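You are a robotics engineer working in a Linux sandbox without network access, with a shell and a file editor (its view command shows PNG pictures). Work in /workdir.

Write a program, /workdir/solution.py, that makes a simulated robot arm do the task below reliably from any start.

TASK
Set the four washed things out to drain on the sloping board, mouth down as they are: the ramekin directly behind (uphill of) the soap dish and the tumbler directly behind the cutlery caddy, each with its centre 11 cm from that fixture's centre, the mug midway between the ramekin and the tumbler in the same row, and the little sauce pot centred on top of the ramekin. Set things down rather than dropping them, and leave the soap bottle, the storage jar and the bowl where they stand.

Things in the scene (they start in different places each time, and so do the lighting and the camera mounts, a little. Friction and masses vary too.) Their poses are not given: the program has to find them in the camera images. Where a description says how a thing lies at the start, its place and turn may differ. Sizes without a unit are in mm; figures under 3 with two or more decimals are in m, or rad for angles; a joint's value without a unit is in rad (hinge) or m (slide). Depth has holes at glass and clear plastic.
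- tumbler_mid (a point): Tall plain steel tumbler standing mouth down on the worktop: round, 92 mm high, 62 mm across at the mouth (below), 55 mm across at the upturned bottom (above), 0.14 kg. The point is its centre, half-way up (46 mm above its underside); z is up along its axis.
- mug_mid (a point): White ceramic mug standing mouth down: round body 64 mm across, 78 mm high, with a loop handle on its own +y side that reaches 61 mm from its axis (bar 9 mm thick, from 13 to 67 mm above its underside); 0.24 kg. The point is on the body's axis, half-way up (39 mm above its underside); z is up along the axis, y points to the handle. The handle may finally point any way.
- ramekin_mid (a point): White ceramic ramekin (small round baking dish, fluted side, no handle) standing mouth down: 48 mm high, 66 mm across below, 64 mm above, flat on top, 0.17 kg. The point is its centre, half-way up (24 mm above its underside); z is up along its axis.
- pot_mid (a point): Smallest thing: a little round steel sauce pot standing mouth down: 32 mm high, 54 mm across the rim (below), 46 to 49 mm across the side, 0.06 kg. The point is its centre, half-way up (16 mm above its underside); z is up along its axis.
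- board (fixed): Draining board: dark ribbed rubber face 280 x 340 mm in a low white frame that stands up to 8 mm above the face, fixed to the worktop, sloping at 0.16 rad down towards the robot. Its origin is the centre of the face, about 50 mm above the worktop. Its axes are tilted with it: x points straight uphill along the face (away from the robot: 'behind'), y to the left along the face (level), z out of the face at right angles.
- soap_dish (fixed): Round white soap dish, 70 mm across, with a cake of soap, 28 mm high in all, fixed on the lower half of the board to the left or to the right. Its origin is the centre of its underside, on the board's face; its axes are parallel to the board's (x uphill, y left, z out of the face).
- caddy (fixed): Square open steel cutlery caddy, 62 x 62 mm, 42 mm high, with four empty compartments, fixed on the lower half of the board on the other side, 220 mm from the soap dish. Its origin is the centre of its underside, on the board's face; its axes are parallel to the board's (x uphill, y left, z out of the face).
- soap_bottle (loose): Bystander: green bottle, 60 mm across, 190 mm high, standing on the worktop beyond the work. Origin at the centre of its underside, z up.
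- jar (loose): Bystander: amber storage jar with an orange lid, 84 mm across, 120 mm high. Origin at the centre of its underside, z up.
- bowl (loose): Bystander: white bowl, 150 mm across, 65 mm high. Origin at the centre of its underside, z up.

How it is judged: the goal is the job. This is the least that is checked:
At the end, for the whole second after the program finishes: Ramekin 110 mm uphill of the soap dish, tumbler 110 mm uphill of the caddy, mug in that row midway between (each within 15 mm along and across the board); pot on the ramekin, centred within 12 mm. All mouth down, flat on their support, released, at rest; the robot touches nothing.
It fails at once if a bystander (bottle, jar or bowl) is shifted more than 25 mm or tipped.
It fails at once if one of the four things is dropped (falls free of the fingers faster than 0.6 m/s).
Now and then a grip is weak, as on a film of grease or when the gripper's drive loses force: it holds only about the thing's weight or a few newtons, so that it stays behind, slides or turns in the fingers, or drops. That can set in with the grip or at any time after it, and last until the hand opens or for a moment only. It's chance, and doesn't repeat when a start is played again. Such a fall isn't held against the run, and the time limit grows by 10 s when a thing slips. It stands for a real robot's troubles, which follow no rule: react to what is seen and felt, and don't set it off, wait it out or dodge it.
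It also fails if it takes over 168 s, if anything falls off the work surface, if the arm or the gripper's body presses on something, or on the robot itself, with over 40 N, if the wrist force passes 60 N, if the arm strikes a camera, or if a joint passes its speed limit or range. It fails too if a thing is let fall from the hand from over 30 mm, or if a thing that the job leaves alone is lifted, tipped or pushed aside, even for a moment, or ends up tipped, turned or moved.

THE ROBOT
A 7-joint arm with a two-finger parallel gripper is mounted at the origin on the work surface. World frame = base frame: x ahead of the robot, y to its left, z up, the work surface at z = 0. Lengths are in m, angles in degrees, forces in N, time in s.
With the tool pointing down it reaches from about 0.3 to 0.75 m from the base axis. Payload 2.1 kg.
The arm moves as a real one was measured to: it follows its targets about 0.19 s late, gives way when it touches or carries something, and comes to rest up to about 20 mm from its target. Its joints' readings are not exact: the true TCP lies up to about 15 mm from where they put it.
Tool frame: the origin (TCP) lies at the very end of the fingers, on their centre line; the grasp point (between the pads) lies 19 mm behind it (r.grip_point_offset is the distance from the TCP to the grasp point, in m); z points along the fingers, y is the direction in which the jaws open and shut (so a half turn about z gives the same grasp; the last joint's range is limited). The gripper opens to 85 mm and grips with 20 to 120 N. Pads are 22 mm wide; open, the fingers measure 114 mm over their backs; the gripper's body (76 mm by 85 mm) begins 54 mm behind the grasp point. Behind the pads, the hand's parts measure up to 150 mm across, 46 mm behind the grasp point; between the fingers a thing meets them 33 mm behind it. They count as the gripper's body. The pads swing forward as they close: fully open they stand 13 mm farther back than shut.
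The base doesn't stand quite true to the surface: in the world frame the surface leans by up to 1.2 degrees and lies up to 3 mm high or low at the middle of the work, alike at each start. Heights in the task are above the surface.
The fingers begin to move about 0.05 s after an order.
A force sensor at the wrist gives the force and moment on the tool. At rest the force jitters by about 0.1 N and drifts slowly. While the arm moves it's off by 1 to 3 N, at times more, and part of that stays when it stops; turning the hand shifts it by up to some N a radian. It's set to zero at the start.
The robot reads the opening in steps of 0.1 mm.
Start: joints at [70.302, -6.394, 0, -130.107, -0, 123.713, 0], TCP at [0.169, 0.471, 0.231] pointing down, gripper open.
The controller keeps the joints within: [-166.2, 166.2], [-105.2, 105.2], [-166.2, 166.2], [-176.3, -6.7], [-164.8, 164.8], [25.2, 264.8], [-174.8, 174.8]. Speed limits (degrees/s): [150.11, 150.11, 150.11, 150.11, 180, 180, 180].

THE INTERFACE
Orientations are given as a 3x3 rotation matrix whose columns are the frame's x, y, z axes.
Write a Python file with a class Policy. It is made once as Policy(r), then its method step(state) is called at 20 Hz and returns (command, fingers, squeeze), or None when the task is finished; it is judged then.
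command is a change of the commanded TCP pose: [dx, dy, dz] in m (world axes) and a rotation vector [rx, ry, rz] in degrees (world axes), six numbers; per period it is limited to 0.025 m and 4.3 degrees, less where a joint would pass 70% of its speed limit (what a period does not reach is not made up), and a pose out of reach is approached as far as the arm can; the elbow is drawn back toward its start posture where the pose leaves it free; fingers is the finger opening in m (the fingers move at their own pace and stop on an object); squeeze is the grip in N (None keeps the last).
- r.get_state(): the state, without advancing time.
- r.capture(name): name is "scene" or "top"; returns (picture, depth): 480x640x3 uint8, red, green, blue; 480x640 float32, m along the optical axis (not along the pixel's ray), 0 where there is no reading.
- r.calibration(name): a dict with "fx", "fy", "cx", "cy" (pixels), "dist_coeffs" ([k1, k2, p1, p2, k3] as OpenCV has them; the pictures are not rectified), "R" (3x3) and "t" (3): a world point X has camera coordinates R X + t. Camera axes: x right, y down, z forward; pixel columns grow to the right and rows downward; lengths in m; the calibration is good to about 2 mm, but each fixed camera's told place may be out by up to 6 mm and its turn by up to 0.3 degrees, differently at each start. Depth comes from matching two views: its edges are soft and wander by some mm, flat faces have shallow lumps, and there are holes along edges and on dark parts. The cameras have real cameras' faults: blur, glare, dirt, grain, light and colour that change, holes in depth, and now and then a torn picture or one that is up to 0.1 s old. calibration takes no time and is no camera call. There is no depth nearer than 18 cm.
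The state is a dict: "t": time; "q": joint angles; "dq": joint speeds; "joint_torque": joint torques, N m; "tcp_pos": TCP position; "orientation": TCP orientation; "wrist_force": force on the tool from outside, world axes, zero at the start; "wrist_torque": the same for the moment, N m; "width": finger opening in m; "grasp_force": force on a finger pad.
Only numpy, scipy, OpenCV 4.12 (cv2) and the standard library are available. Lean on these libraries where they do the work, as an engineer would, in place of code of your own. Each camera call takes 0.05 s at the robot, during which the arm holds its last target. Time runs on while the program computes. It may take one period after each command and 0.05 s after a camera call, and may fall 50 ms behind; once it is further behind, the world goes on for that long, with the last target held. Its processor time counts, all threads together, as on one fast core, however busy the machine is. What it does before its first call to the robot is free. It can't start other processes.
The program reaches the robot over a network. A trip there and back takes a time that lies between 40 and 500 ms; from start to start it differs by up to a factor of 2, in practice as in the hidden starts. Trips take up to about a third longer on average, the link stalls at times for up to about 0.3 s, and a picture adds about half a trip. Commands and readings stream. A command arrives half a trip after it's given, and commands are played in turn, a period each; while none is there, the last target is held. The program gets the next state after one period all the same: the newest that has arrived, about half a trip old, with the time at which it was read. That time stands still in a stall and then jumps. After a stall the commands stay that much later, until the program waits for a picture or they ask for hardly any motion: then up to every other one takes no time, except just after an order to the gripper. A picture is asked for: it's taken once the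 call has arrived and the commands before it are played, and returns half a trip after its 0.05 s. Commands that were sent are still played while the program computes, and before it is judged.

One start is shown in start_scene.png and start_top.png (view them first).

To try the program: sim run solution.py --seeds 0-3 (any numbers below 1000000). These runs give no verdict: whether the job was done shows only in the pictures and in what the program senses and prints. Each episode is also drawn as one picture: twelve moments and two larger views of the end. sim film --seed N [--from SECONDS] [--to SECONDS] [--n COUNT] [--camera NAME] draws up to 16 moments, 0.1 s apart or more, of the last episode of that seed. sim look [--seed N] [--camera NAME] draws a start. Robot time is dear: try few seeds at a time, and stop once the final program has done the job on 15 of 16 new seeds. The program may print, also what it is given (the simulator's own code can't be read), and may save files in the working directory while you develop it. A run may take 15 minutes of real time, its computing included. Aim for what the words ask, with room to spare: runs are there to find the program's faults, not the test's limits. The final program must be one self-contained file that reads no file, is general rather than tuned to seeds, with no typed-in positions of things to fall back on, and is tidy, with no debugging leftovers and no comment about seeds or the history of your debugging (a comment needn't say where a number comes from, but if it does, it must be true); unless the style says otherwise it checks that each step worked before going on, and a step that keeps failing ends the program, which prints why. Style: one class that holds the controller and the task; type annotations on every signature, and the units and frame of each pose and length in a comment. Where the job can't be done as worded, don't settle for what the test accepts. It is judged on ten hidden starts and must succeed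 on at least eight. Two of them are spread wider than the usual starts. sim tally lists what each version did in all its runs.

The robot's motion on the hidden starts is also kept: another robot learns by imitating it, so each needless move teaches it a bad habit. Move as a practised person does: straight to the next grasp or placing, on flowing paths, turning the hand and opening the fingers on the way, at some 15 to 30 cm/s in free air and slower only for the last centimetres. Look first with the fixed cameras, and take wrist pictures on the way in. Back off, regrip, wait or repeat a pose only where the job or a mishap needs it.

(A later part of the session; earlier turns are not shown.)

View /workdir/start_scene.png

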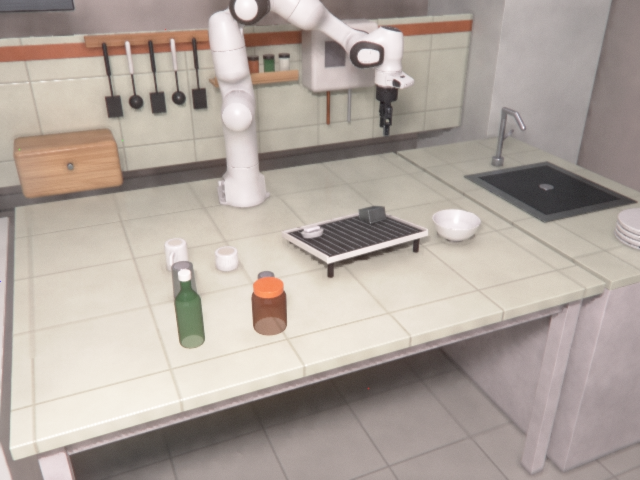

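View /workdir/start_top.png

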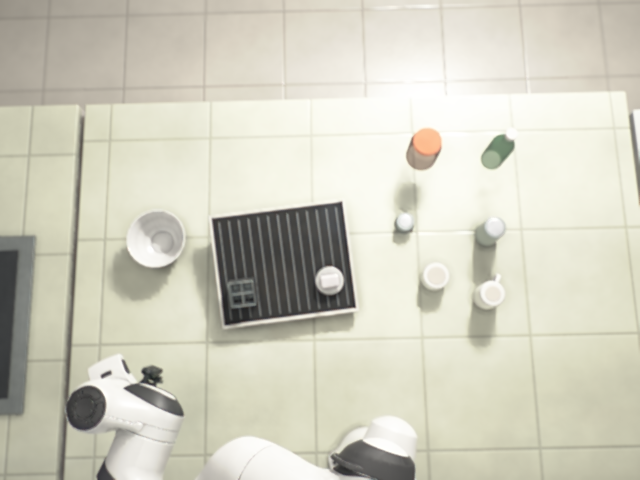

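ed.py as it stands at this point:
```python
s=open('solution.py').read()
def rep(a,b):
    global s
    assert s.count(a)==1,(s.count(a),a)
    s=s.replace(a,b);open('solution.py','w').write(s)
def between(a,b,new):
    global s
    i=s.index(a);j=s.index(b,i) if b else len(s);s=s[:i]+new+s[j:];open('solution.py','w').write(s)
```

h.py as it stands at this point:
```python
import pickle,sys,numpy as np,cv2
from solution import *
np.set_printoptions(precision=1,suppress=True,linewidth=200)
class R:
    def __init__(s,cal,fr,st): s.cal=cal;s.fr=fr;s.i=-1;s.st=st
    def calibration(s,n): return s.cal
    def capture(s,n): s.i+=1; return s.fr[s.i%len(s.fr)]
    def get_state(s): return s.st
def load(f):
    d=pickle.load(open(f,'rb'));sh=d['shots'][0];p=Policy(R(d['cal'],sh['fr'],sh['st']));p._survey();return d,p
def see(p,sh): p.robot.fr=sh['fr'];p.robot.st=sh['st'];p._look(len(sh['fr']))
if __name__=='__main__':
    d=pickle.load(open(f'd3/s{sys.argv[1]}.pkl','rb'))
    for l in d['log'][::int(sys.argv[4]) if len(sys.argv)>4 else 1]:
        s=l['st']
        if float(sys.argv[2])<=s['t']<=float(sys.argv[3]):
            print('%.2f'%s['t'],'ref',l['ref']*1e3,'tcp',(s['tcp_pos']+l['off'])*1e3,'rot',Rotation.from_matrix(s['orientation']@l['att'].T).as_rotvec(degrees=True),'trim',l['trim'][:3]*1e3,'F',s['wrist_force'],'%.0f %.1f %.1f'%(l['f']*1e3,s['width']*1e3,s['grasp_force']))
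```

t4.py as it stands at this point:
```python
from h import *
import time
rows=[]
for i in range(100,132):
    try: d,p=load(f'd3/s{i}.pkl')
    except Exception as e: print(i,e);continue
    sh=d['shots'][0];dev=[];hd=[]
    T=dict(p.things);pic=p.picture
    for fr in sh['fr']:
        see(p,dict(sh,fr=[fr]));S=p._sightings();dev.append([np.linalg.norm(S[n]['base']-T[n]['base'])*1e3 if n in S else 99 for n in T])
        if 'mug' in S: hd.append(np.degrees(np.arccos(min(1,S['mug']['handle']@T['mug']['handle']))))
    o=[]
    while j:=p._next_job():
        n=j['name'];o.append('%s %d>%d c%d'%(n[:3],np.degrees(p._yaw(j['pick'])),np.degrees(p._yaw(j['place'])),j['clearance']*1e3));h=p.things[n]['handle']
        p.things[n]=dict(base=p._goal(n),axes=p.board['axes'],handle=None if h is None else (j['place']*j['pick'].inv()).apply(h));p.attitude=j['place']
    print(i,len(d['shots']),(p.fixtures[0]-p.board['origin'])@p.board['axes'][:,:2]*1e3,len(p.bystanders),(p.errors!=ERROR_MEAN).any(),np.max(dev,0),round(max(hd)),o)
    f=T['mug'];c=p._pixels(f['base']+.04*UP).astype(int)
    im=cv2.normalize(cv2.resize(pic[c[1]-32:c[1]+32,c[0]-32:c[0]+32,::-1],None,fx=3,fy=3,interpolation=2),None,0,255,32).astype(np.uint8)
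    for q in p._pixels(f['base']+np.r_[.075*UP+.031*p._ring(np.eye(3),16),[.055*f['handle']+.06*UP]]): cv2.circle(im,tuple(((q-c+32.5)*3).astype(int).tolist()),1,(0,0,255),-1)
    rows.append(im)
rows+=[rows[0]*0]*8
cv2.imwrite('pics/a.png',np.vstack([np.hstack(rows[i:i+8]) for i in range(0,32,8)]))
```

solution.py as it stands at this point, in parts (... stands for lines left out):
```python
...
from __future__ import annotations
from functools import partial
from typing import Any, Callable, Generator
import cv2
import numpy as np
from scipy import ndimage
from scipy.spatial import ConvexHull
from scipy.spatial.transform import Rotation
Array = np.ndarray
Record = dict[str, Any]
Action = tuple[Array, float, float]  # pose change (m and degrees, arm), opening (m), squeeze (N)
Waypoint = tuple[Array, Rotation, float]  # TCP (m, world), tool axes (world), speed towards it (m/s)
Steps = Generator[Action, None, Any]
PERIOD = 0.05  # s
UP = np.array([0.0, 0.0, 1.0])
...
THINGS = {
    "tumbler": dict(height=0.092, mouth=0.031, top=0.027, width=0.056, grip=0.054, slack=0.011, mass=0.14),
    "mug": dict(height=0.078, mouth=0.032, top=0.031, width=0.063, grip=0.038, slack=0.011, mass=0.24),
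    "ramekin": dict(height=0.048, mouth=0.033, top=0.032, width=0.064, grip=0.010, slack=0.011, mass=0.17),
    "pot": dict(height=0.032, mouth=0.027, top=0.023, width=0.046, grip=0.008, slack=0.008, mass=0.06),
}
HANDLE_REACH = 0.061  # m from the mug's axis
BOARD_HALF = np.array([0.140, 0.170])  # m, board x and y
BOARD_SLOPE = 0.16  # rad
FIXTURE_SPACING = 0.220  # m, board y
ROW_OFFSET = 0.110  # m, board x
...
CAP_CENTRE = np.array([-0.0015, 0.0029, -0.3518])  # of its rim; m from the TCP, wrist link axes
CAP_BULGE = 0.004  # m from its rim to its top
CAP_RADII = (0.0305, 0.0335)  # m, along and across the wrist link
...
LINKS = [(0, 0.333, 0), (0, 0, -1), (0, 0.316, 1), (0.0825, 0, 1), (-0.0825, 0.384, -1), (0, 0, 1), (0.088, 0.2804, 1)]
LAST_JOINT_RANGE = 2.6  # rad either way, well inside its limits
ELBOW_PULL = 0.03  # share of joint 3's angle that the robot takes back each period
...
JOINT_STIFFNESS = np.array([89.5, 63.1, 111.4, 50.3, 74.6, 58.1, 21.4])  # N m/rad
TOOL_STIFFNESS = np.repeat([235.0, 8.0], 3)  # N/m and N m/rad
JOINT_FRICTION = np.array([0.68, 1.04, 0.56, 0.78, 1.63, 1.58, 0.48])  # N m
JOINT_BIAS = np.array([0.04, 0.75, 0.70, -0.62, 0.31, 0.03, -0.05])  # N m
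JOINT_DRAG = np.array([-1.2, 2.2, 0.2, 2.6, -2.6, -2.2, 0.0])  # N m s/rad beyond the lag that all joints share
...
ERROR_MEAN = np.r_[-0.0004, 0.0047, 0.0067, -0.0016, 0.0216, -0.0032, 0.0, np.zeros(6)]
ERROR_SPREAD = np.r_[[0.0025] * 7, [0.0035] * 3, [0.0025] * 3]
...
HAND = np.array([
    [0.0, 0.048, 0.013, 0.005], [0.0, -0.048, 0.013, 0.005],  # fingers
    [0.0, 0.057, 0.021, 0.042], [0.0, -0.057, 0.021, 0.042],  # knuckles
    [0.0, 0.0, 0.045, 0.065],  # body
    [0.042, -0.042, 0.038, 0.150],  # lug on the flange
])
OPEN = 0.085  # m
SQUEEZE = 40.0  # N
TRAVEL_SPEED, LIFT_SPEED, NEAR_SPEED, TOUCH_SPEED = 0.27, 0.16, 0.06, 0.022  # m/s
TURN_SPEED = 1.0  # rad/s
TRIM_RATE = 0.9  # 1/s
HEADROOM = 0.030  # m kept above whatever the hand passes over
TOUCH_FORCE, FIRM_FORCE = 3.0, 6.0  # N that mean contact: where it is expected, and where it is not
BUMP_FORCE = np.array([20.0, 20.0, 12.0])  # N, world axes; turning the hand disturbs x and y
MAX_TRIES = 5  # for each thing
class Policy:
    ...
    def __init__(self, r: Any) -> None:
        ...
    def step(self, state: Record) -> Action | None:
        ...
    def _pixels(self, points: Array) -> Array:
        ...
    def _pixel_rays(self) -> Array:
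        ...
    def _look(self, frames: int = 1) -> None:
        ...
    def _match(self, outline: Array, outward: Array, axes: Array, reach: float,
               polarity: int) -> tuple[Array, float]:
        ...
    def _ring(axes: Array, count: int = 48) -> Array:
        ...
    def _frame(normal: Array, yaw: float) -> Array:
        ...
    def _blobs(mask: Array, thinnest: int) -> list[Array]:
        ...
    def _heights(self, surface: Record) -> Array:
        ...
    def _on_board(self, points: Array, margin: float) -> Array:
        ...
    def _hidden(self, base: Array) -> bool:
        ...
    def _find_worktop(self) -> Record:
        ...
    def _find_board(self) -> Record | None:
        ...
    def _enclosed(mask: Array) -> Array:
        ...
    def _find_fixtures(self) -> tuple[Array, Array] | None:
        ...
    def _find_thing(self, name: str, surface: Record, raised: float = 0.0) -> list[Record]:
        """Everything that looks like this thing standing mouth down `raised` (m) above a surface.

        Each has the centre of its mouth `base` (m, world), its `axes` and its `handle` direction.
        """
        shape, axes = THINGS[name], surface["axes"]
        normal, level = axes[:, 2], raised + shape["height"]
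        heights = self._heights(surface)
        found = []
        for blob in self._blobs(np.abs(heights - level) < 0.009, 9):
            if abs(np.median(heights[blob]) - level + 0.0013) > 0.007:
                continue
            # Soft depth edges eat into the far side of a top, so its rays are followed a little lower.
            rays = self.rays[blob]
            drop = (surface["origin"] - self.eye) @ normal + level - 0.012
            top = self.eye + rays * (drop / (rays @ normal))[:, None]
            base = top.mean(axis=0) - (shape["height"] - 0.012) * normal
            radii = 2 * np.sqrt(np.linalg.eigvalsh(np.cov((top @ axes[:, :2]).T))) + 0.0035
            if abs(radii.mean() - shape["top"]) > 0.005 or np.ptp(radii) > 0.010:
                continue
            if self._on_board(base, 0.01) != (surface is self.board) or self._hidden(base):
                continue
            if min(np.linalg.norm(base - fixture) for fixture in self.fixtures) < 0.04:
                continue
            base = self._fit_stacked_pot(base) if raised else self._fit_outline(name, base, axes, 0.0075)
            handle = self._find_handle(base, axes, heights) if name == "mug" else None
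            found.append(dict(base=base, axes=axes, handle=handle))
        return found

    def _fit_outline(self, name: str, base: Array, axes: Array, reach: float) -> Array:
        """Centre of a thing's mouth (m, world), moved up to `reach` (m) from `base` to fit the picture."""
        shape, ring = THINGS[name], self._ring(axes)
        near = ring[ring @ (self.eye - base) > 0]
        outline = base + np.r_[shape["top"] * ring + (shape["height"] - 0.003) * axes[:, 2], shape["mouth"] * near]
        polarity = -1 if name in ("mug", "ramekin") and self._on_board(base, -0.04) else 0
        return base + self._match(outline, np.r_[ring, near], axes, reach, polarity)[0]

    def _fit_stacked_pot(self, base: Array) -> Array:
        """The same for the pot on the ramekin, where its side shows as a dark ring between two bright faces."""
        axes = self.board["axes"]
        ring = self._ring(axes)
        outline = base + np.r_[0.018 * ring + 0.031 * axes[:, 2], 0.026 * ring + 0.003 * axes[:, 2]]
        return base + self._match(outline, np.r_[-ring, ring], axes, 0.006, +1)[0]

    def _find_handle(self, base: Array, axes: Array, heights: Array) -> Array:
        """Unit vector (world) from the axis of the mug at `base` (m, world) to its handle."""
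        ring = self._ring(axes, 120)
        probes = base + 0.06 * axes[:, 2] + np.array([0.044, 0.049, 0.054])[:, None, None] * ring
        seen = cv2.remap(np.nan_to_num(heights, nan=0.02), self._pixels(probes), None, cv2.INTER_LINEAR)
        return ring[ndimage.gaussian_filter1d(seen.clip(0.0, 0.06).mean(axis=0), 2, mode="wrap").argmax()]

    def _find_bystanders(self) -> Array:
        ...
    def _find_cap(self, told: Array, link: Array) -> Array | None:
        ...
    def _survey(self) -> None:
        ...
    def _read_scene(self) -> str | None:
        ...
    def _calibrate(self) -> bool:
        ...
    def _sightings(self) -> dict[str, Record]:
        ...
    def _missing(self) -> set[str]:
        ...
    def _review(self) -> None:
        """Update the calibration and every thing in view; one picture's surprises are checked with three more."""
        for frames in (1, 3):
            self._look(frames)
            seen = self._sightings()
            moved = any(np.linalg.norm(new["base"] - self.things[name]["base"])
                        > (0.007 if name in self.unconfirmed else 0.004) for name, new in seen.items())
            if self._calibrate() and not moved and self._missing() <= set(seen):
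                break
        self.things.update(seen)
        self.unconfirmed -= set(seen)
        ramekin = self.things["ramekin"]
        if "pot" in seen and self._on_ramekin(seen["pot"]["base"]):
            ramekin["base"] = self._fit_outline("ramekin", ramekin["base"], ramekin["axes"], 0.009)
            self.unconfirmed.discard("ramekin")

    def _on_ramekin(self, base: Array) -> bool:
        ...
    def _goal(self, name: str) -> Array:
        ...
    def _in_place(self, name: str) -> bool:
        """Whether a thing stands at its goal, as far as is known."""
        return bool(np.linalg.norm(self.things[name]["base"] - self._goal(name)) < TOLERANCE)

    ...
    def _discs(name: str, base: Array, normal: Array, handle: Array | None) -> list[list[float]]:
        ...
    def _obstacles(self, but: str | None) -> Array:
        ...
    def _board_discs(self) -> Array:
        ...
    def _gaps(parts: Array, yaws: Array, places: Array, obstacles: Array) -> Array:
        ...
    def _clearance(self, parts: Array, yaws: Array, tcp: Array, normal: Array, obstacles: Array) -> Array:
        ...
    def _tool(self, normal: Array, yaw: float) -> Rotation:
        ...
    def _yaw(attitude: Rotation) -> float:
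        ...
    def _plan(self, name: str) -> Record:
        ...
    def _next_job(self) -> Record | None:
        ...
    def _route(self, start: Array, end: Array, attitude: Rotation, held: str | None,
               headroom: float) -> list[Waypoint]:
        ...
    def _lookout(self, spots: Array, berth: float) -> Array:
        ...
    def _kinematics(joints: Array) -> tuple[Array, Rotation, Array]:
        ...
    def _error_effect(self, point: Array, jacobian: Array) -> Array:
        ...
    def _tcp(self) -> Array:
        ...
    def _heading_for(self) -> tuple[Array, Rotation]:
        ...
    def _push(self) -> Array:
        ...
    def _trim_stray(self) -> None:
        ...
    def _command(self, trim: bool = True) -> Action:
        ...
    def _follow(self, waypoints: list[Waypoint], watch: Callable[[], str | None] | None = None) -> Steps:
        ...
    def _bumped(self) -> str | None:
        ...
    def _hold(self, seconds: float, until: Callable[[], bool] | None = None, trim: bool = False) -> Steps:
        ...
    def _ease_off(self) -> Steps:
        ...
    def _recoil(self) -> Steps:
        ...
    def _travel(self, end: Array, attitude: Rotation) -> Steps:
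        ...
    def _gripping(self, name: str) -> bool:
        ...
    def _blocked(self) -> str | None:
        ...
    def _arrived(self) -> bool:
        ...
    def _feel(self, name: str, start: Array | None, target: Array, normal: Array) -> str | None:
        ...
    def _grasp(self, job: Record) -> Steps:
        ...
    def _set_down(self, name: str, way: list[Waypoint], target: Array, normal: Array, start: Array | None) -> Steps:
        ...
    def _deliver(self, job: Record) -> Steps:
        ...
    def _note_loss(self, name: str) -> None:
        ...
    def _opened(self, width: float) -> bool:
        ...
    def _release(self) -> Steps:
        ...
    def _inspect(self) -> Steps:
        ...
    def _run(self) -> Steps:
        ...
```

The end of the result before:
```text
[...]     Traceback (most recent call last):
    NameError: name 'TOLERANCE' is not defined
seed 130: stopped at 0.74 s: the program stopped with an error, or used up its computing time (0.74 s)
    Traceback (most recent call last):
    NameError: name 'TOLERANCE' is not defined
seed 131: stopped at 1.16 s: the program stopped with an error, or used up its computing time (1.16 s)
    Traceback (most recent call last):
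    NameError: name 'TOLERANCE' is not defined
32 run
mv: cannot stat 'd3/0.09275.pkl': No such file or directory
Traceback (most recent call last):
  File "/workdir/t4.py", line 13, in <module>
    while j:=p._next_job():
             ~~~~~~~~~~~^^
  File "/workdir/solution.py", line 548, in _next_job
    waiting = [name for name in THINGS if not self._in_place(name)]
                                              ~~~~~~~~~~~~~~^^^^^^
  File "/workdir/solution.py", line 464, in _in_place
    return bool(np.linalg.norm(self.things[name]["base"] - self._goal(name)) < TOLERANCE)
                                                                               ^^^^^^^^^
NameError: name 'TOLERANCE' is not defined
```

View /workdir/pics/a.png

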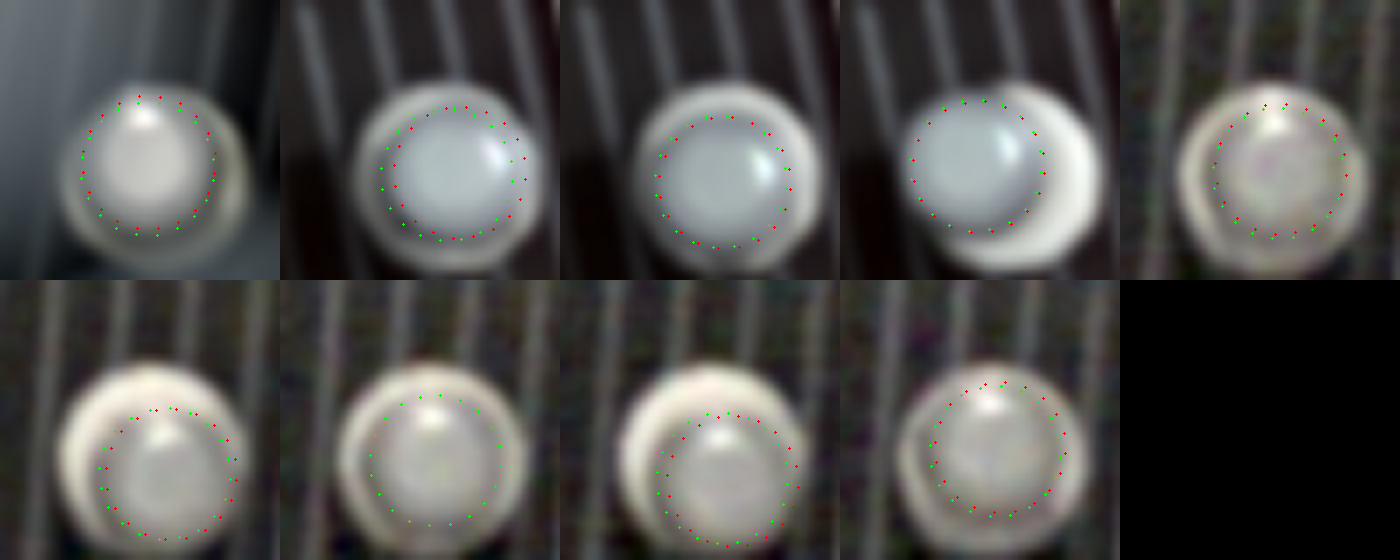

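```bash
cd /workdir; sed -i 's/< TOLERANCE)/< THINGS[name]["slack"])/' solution.py; sed -i "s/%.5f.pkl/%.9f.pkl/" dbg.py; python3 t4.py
```

View /workdir/pics/a.png

```text
100 1 [-59.3 109. ] 6 True [0.3 0.9 1.2 0.5] 3 ['ram 55>45 c27', 'pot 40>40 c24', 'mug 75>84 c25', 'tum 75>70 c34']
101 1 [ -59.2 -110.6] 6 True [0.5 0.5 0.3 0.6] 3 ['tum 65>65 c34', 'mug 65>45 c26', 'ram 55>65 c15', 'pot 65>70 c26']
102 1 [ -59.5 -110.7] 6 True [0.7 0.6 0.6 0.8] 3 ['tum 65>65 c34', 'mug -20>-45 c24', 'ram -55>-70 c15', 'pot -70>-70 c26']
103 1 [-58.8 111.1] 6 True [0.6 0.5 0.5 0.4] 3 ['ram 65>65 c26', 'pot 60>60 c25', 'mug 20>45 c23', 'tum 45>50 c25']
104 1 [-59.4 110.2] 6 True [6.2 0.5 0.5 0.6] 3 ['mug 114>119 c23', 'ram 114>114 c25', 'pot 100>94 c26', 'tum 85>79 c33']
105 1 [ -58.9 -110.6] 6 True [ 2.4  0.8  0.7 99. ] 6 ['tum 65>65 c30', 'mug 60>60 c34', 'ram 60>65 c19', 'pot 119>114 c18']
106 1 [-59.1 111.2] 6 True [0.7 0.8 0.6 0.3] 3 ['ram 60>55 c27', 'pot 50>50 c26', 'mug 9>35 c24', 'tum 30>30 c28']
107 1 [ -59.2 -110.3] 6 True [0.9 0.8 0.6 0.7] 3 ['tum 55>55 c27', 'mug 100>99 c28', 'ram 80>65 c24', 'pot 60>60 c26']
108 1 [ -58.5 -110. ] 6 True [0.6 0.5 0.8 0.4] 3 ['tum 30>30 c25', 'mug -20>-45 c25', 'ram -55>-70 c15', 'pot -69>-70 c25']
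109 1 [ -59.3 -109.4] 6 True [0.4 0.7 0.4 1. ] 0 ['tum 65>65 c28', 'mug 4>35 c25', 'ram 55>50 c24', 'pot 45>45 c25']
110 1 [-58.5 110.2] 6 True [0.5 0.5 0.3 0.8] 3 ['mug 65>55 c24', 'tum 50>50 c34', 'ram -20>-35 c11', 'pot -30>-30 c26']
111 1 [-58.8 108.9] 6 True [0.7 0.3 0.6 0.5] 0 ['tum 60>55 c33', 'ram -5>-5 c12', 'pot 50>50 c12', 'mug 35>45 c4']
112 1 [-58.9 107.9] 6 True [3.1 1.4 0.8 0.7] 147 ['ram 55>45 c27', 'pot 40>40 c25', 'mug 105>99 c38', 'tum 90>84 c34']
113 1 [ -59.6 -110.9] 6 True [0.4 0.3 0.5 1. ] 0 ['tum 65>65 c33', 'mug -20>-40 c21', 'ram -10>-40 c25', 'pot -20>-25 c24']
114 1 [-58.8 109.8] 6 True [0.5 0.7 0.5 0.4] 3 ['ram 60>60 c27', 'mug 55>55 c35', 'tum 50>50 c13', 'pot 14>-20 c10']
115 1 [ -58.9 -109.5] 6 True [0.8 0.7 0.5 0.6] 0 ['tum 65>65 c34', 'mug 100>99 c26', 'ram 80>65 c25', 'pot 60>60 c26']
116 1 [ -59.  -108.7] 6 True [0.7 0.5 0.6 0.5] 3 ['tum 55>55 c26', 'mug 105>109 c28', 'ram 109>114 c16', 'pot 105>99 c25']
117 1 [ -59.3 -110.5] 6 True [0.8 0.9 0.6 0.8] 3 ['tum 65>65 c33', 'mug 60>60 c34', 'ram 60>65 c19', 'pot 60>60 c25']
118 1 [ -58.6 -109.8] 6 True [99.   0.7  0.7  0.6] 0 ['tum 65>65 c33', 'mug 100>94 c30', 'ram 75>60 c18', 'pot 55>55 c26']
119 1 [-59.5 108.6] 6 True [0.6 0.4 0.5 0.8] 0 ['ram 60>50 c25', 'pot 45>45 c25', 'mug 40>40 c35', 'tum 35>35 c33']
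120 1 [-58.2 109.7] 6 True [8.5 0.9 0.7 2.1] 0 ['ram 60>60 c26', 'pot 29>30 c26', 'mug -35>-35 c26', 'tum -30>-60 c24']
121 1 [ -59.5 -110.3] 6 True [4.3 0.7 0.5 7.8] 3 ['tum 65>65 c33', 'mug 110>104 c33', 'ram 85>65 c21', 'pot 60>60 c26']
122 1 [-58.1 109.3] 6 True [0.6 0.4 0.4 0.4] 0 ['ram 114>114 c25', 'mug 100>114 c26', 'tum 105>99 c32', 'pot 45>45 c12']
123 1 [ -58.  -109.9] 6 True [2.  0.8 1.2 1.1] 3 ['tum 65>65 c32', 'mug 50>50 c34', 'ram 70>50 c19', 'pot 45>45 c25']
124 1 [-58.3 110.7] 6 True [1.9 0.4 0.5 0.5] 3 ['ram 105>124 c24', 'pot 115>109 c25', 'mug 24>45 c27', 'tum 40>40 c30']
125 [Errno 2] No such file or directory: 'd3/s125.pkl'
126 1 [-58.6 110.1] 6 True [0.5 0.4 0.7 1. ] 0 ['ram 65>65 c28', 'mug -25>-25 c22', 'pot -25>-20 c26', 'tum -35>-55 c27']
127 1 [-57.7 111.1] 6 True [0.7 0.7 0.4 0.6] 0 ['ram 65>65 c20', 'mug 105>104 c27', 'tum 95>90 c33', 'pot 80>80 c26']
128 1 [-58.5 109.1] 6 True [0.7 0.3 0.9 0.6] 3 ['ram 60>55 c26', 'pot 50>50 c26', 'mug 60>45 c24', 'tum 55>65 c27']
129 1 [ -58.7 -111. ] 6 True [0.6 1.  0.5 0.4] 6 ['tum 65>65 c33', 'mug 115>109 c28', 'ram 95>85 c16', 'pot 14>35 c9']
130 1 [-59.6 109.6] 6 True [0.6 0.7 1.1 0.5] 0 ['ram 60>55 c26', 'pot 50>50 c26', 'mug 100>94 c27', 'tum 85>80 c34']
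131 1 [-59.5 110.7] 6 True [0.4 0.7 1.1 0.6] 3 ['ram 60>50 c25', 'pot 45>45 c25', 'mug 40>40 c26', 'tum 35>35 c34']
```

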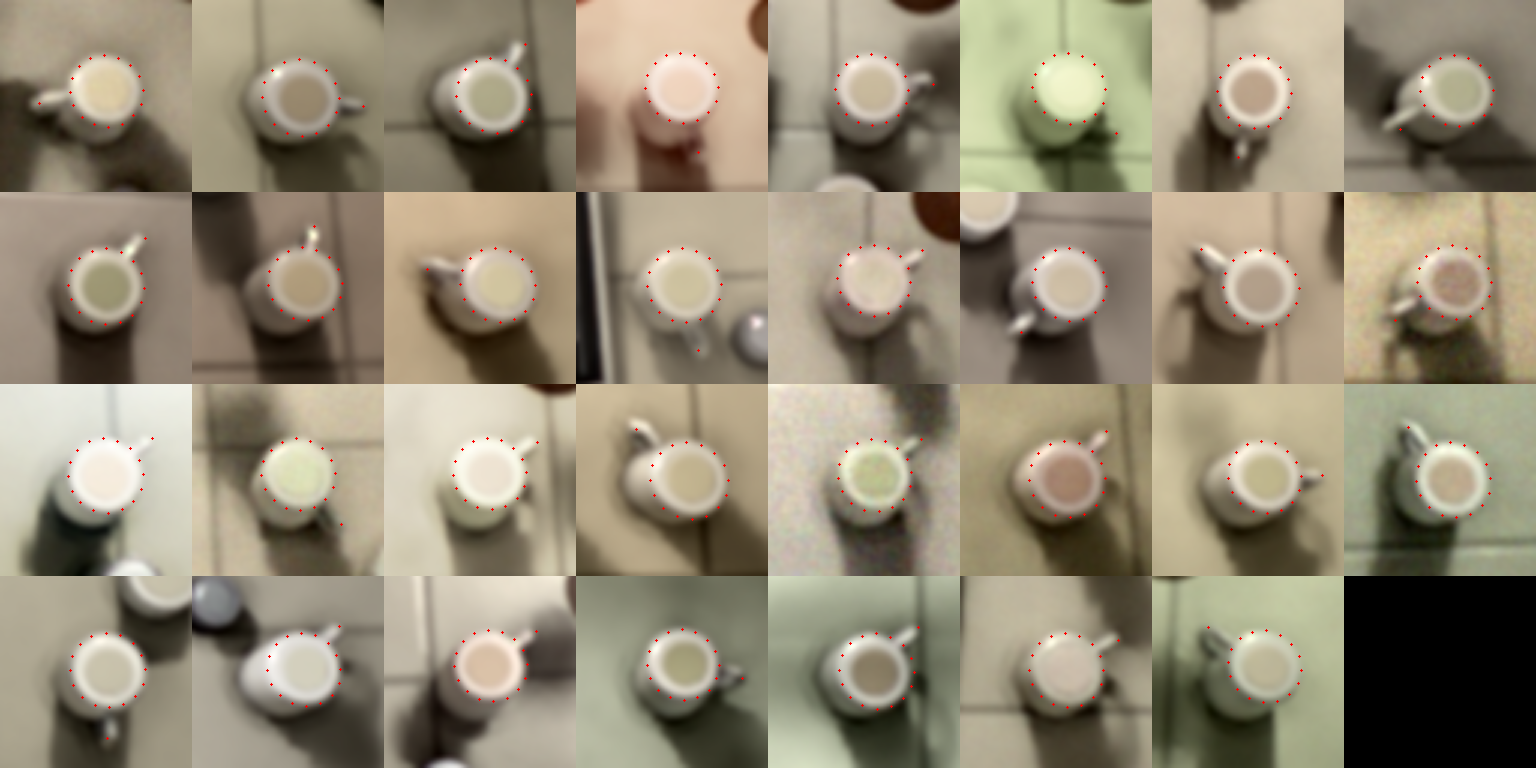

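```bash
cd /workdir; python3 - <<'E'
from ed import *
between("    def _fit_outline(","    def _find_handle(",'''    def _fit_outline(self, name: str, base: Array, axes: Array) -> Array:
        """Centre of a thing's mouth (m, world), moved from the rough `base` (m, world) to fit the picture."""
        shape, ring, normal = THINGS[name], self._ring(axes), axes[:, 2]
        top, mouth = shape["top"] * ring + (shape["height"] - 0.003) * normal, shape["mouth"] * ring
        sight = (self.eye - base) / ((self.eye - base) @ normal)
        shows_mouth = shape["mouth"] > shape["top"] - shape["height"] * (ring @ sight)
        silhouette = np.where(shows_mouth[:, None], mouth, top)
        on_rubber = self._on_board(base, 0.0) and (base - self.board["origin"]) @ normal < 0.02
        if on_rubber:
            outline, outward, polarity = np.r_[top, silhouette], np.r_[ring, ring], -1
        elif name in ("tumbler", "pot"):  # steel: a dark side between a bright top and a bright ground
            shoulder = (shape["top"] - 0.0055) * ring + shape["height"] * normal
            outline, outward, polarity = np.r_[shoulder, silhouette], np.r_[-ring, ring], +1
        else:
            outline, outward, polarity = np.r_[top, mouth[shows_mouth]], np.r_[ring, ring[shows_mouth]], 0
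        return base + self._match(base + outline, outward, axes, 0.009, polarity)[0]

''')
rep("self._fit_stacked_pot(base) if raised else self._fit_outline(name, base, axes, 0.0075)","self._fit_outline(name, base, axes)")
rep('ramekin["axes"], 0.009)','ramekin["axes"])')
rep("nan=0.02","nan=0.03")
between("            moved = any(","        self.unconfirmed -= set(seen)",'''            moved = {name for name, new in seen.items() if np.linalg.norm(new["base"] - self.things[name]["base"])
                     > (0.007 if name in self.unconfirmed else 0.004)}
            if self._calibrate() and not moved and self._missing() <= set(seen):
                break
        self.things.update({name: new for name, new in seen.items() if name in moved | self.unconfirmed})
''')
E
cat > t5.py <<'E'
from h import *
import solution
rows={'tumbler':[],'pot':[]};sh_={n:[] for n in THINGS}
src=open('solution.py').read().replace('            if abs(radii.mean()','            RAD.append((name,radii.mean()-shape["top"],np.ptp(radii),np.median(heights[blob]) - level,base))\n            if abs(radii.mean()')
solution.RAD=RAD=[];exec(src,solution.__dict__);import h;h.Policy=solution.Policy
st={n:[] for n in THINGS}
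for i in range(100,132):
    if i==125: continue
    d,p=load(f'd3/s{i}.pkl');T=dict(p.things);pic=p.picture;sh=d['shots'][0];dev=[]
    for fr in sh['fr']:
        RAD.clear();see(p,dict(sh,fr=[fr]));S=p._sightings();dev.append([np.linalg.norm(S[n]['base']-T[n]['base'])*1e3 if n in S else 99 for n in T])
        for n,a,b,c,base in RAD:
            if np.linalg.norm(base-T[n]['base'])<.015 and abs(base[2]-T[n]['base'][2])<.001: st[n].append([a,b,c,*(T[n]['base']-base)[:2]])
    if np.max(dev)>2: print(i,np.max(dev,0))
    for n in rows:
        f=T[n];c=p._pixels(f['base']+.04*UP).astype(int)
        im=cv2.normalize(cv2.resize(pic[c[1]-24:c[1]+24,c[0]-24:c[0]+24,::-1],None,fx=4,fy=4,interpolation=2),None,0,255,32).astype(np.uint8)
        for q in p._pixels(f['base']+(THINGS[n]['height']-.003)*f['axes'][:,2]+THINGS[n]['top']*p._ring(np.eye(3),16)): cv2.circle(im,tuple(((q-c+24.5)*4).astype(int).tolist()),1,(0,0,255),-1)
        rows[n].append(im)
    if i in(110,111,114,129): print(i,{n:(t['base']-p.board['origin'])@p.board['axes'][:,:2]*1e3 for n,t in T.items()},((p.bystanders[::2,[0,1,3]]*[1,1,0]-p.board['origin'])@p.board['axes'][:,:2]*1e3).ravel())
for n in st: a=np.array(st[n])*1e3;print(n,len(a),a.min(0),a.max(0),a.std(0))
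R_=[]
for n in rows: r=rows[n]+[rows[n][0]*0];R_+=[np.hstack(r[i:i+8]) for i in range(0,32,8)]
cv2.imwrite('pics/a.png',np.vstack(R_))
for i in range(3,11):
    d,p=load(f'r2/s{i}.pkl');G={n:p._goal(n) for n in THINGS};o={n:[] for n in THINGS};RAD.clear()
    for sh in d['shots'][1:]:
        see(p,sh)
        for n in THINGS: o[n]+=[((f['base']-G[n])@p.board['axes'][:,:2]*1e3) for f in p._find_thing(n,p.board,.048*(n=='pot')) if np.linalg.norm(f['base']-G[n])<.03]
    print(i,{n:(len(v),np.mean(v,0),np.ptp(v,axis=0).max().round(1).item()) for n,v in o.items()},np.array([r[1] for r in RAD if r[0]=='pot' and np.linalg.norm(r[4]-G['pot'])<.02])*1e3)
E
python3 t5.py
```

View /workdir/pics/a.png

```text
105 [ 0.8  0.8  0.9 99. ]
110 {'tumbler': array([   2.8, -481.2]), 'mug': array([-118.6, -637.6]), 'ramekin': array([ 146.4, -354.2]), 'pot': array([-121. , -387.4])} [  32.5  295.7  180.7 -553.5  238.5 -365.9]
111 [0.7 0.3 2.2 0.5]
111 {'tumbler': array([   0.3, -411.2]), 'mug': array([ -67.7, -235. ]), 'ramekin': array([ 170.9, -243.7]), 'pot': array([-113.1, -310.3])} [ 116.6  486.   271.  -217.4  229.3 -380.6]
114 {'tumbler': array([ -14.1, -353.6]), 'mug': array([-321.2, -441.3]), 'ramekin': array([-225.5, -570.1]), 'pot': array([ -57.3, -440.1])} [  70.1  484.8   38.6 -485.6   71.6 -306.9]
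118 [99.   0.7  0.4  0.3]
120 [3.1 0.9 0.7 0.7]
129 {'tumbler': array([-212.5, -537.4]), 'mug': array([-180.6, -357.5]), 'ramekin': array([  10.3, -392.5]), 'pot': array([ 138.8, -300.1])} [ 133.9  318.1  169.4 -485.6  225.6 -281.5]
tumbler 93 [-4.1  0.7 -5.2 -9.4 -4.5] [ 3.1 10.2  2.8  4.4  8.3] [1.3 2.1 1.6 2.8 2.6]
mug 93 [-3.6  0.2 -5.4 -2.  -7.1] [1.6 8.5 2.3 5.7 5. ] [1.2 1.7 1.9 1.7 2.4]
ramekin 93 [-4.6  0.5 -5.7 -4.  -3.2] [3.5 7.5 2.  5.4 7. ] [1.6 1.7 1.5 1.9 2.1]
pot 92 [ -2.    0.5  -4.3 -10.2  -2.9] [4.5 9.  1.2 5.2 8.6] [1.4 1.9 1.4 3.5 2.4]
3 {'tumbler': (3, array([-1.2,  2.8]), 0.4), 'mug': (2, array([-0.7, -2.4]), 0.8), 'ramekin': (1, array([-2.7, -0.9]), 0.0), 'pot': (1, array([-4.2,  2.3]), 0.0)} [1.4]
4 {'tumbler': (4, array([0.8, 0.7]), 0.4), 'mug': (1, array([-1.2, -0.6]), 0.0), 'ramekin': (1, array([-0.1, -2.2]), 0.0), 'pot': (1, array([-0.8, -3.8]), 0.0)} [-0.7  0.7]
5 {'tumbler': (1, array([ 2.4, -0.4]), 0.0), 'mug': (1, array([ 2.4, -3. ]), 0.0), 'ramekin': (1, array([-0.8, -2.8]), 0.0), 'pot': (2, array([ 0.6, -1.1]), 0.5)} [-0.5  1.9]
6 {'tumbler': (1, array([-1. , -1.4]), 0.0), 'mug': (1, array([-1.4, -5.1]), 0.0), 'ramekin': (1, array([-2.7, -0.9]), 0.0), 'pot': (2, array([-6.2, -4.5]), 0.4)} [ 0.7 -0. ]
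7 {'tumbler': (3, array([ 2. , -1.9]), 0.8), 'mug': (2, array([ 3. , -3.1]), 0.3), 'ramekin': (1, array([ 1.2, -1. ]), 0.0), 'pot': (1, array([-0.2, -2.9]), 0.0)} [1.9]
8 {'tumbler': (1, array([ 2. , -2.3]), 0.0), 'mug': (1, array([ 1.6, -2. ]), 0.0), 'ramekin': (1, array([-0.9,  0.1]), 0.0), 'pot': (2, array([-2.1, -1.4]), 0.2)} [-1.2 -0.1]
9 {'tumbler': (1, array([-0.3, -2. ]), 0.0), 'mug': (1, array([ 1.9, -2.7]), 0.0), 'ramekin': (1, array([-0.9,  0.1]), 0.0), 'pot': (2, array([-2.1, -0.4]), 0.4)} [0.4 1.6]
10 {'tumbler': (4, array([-0.7,  2. ]), 0.7), 'mug': (3, array([ 0.5, -3.4]), 0.2), 'ramekin': (1, array([-2.1,  1. ]), 0.0), 'pot': (1, array([-4.1,  1. ]), 0.0)} [0.9]
```

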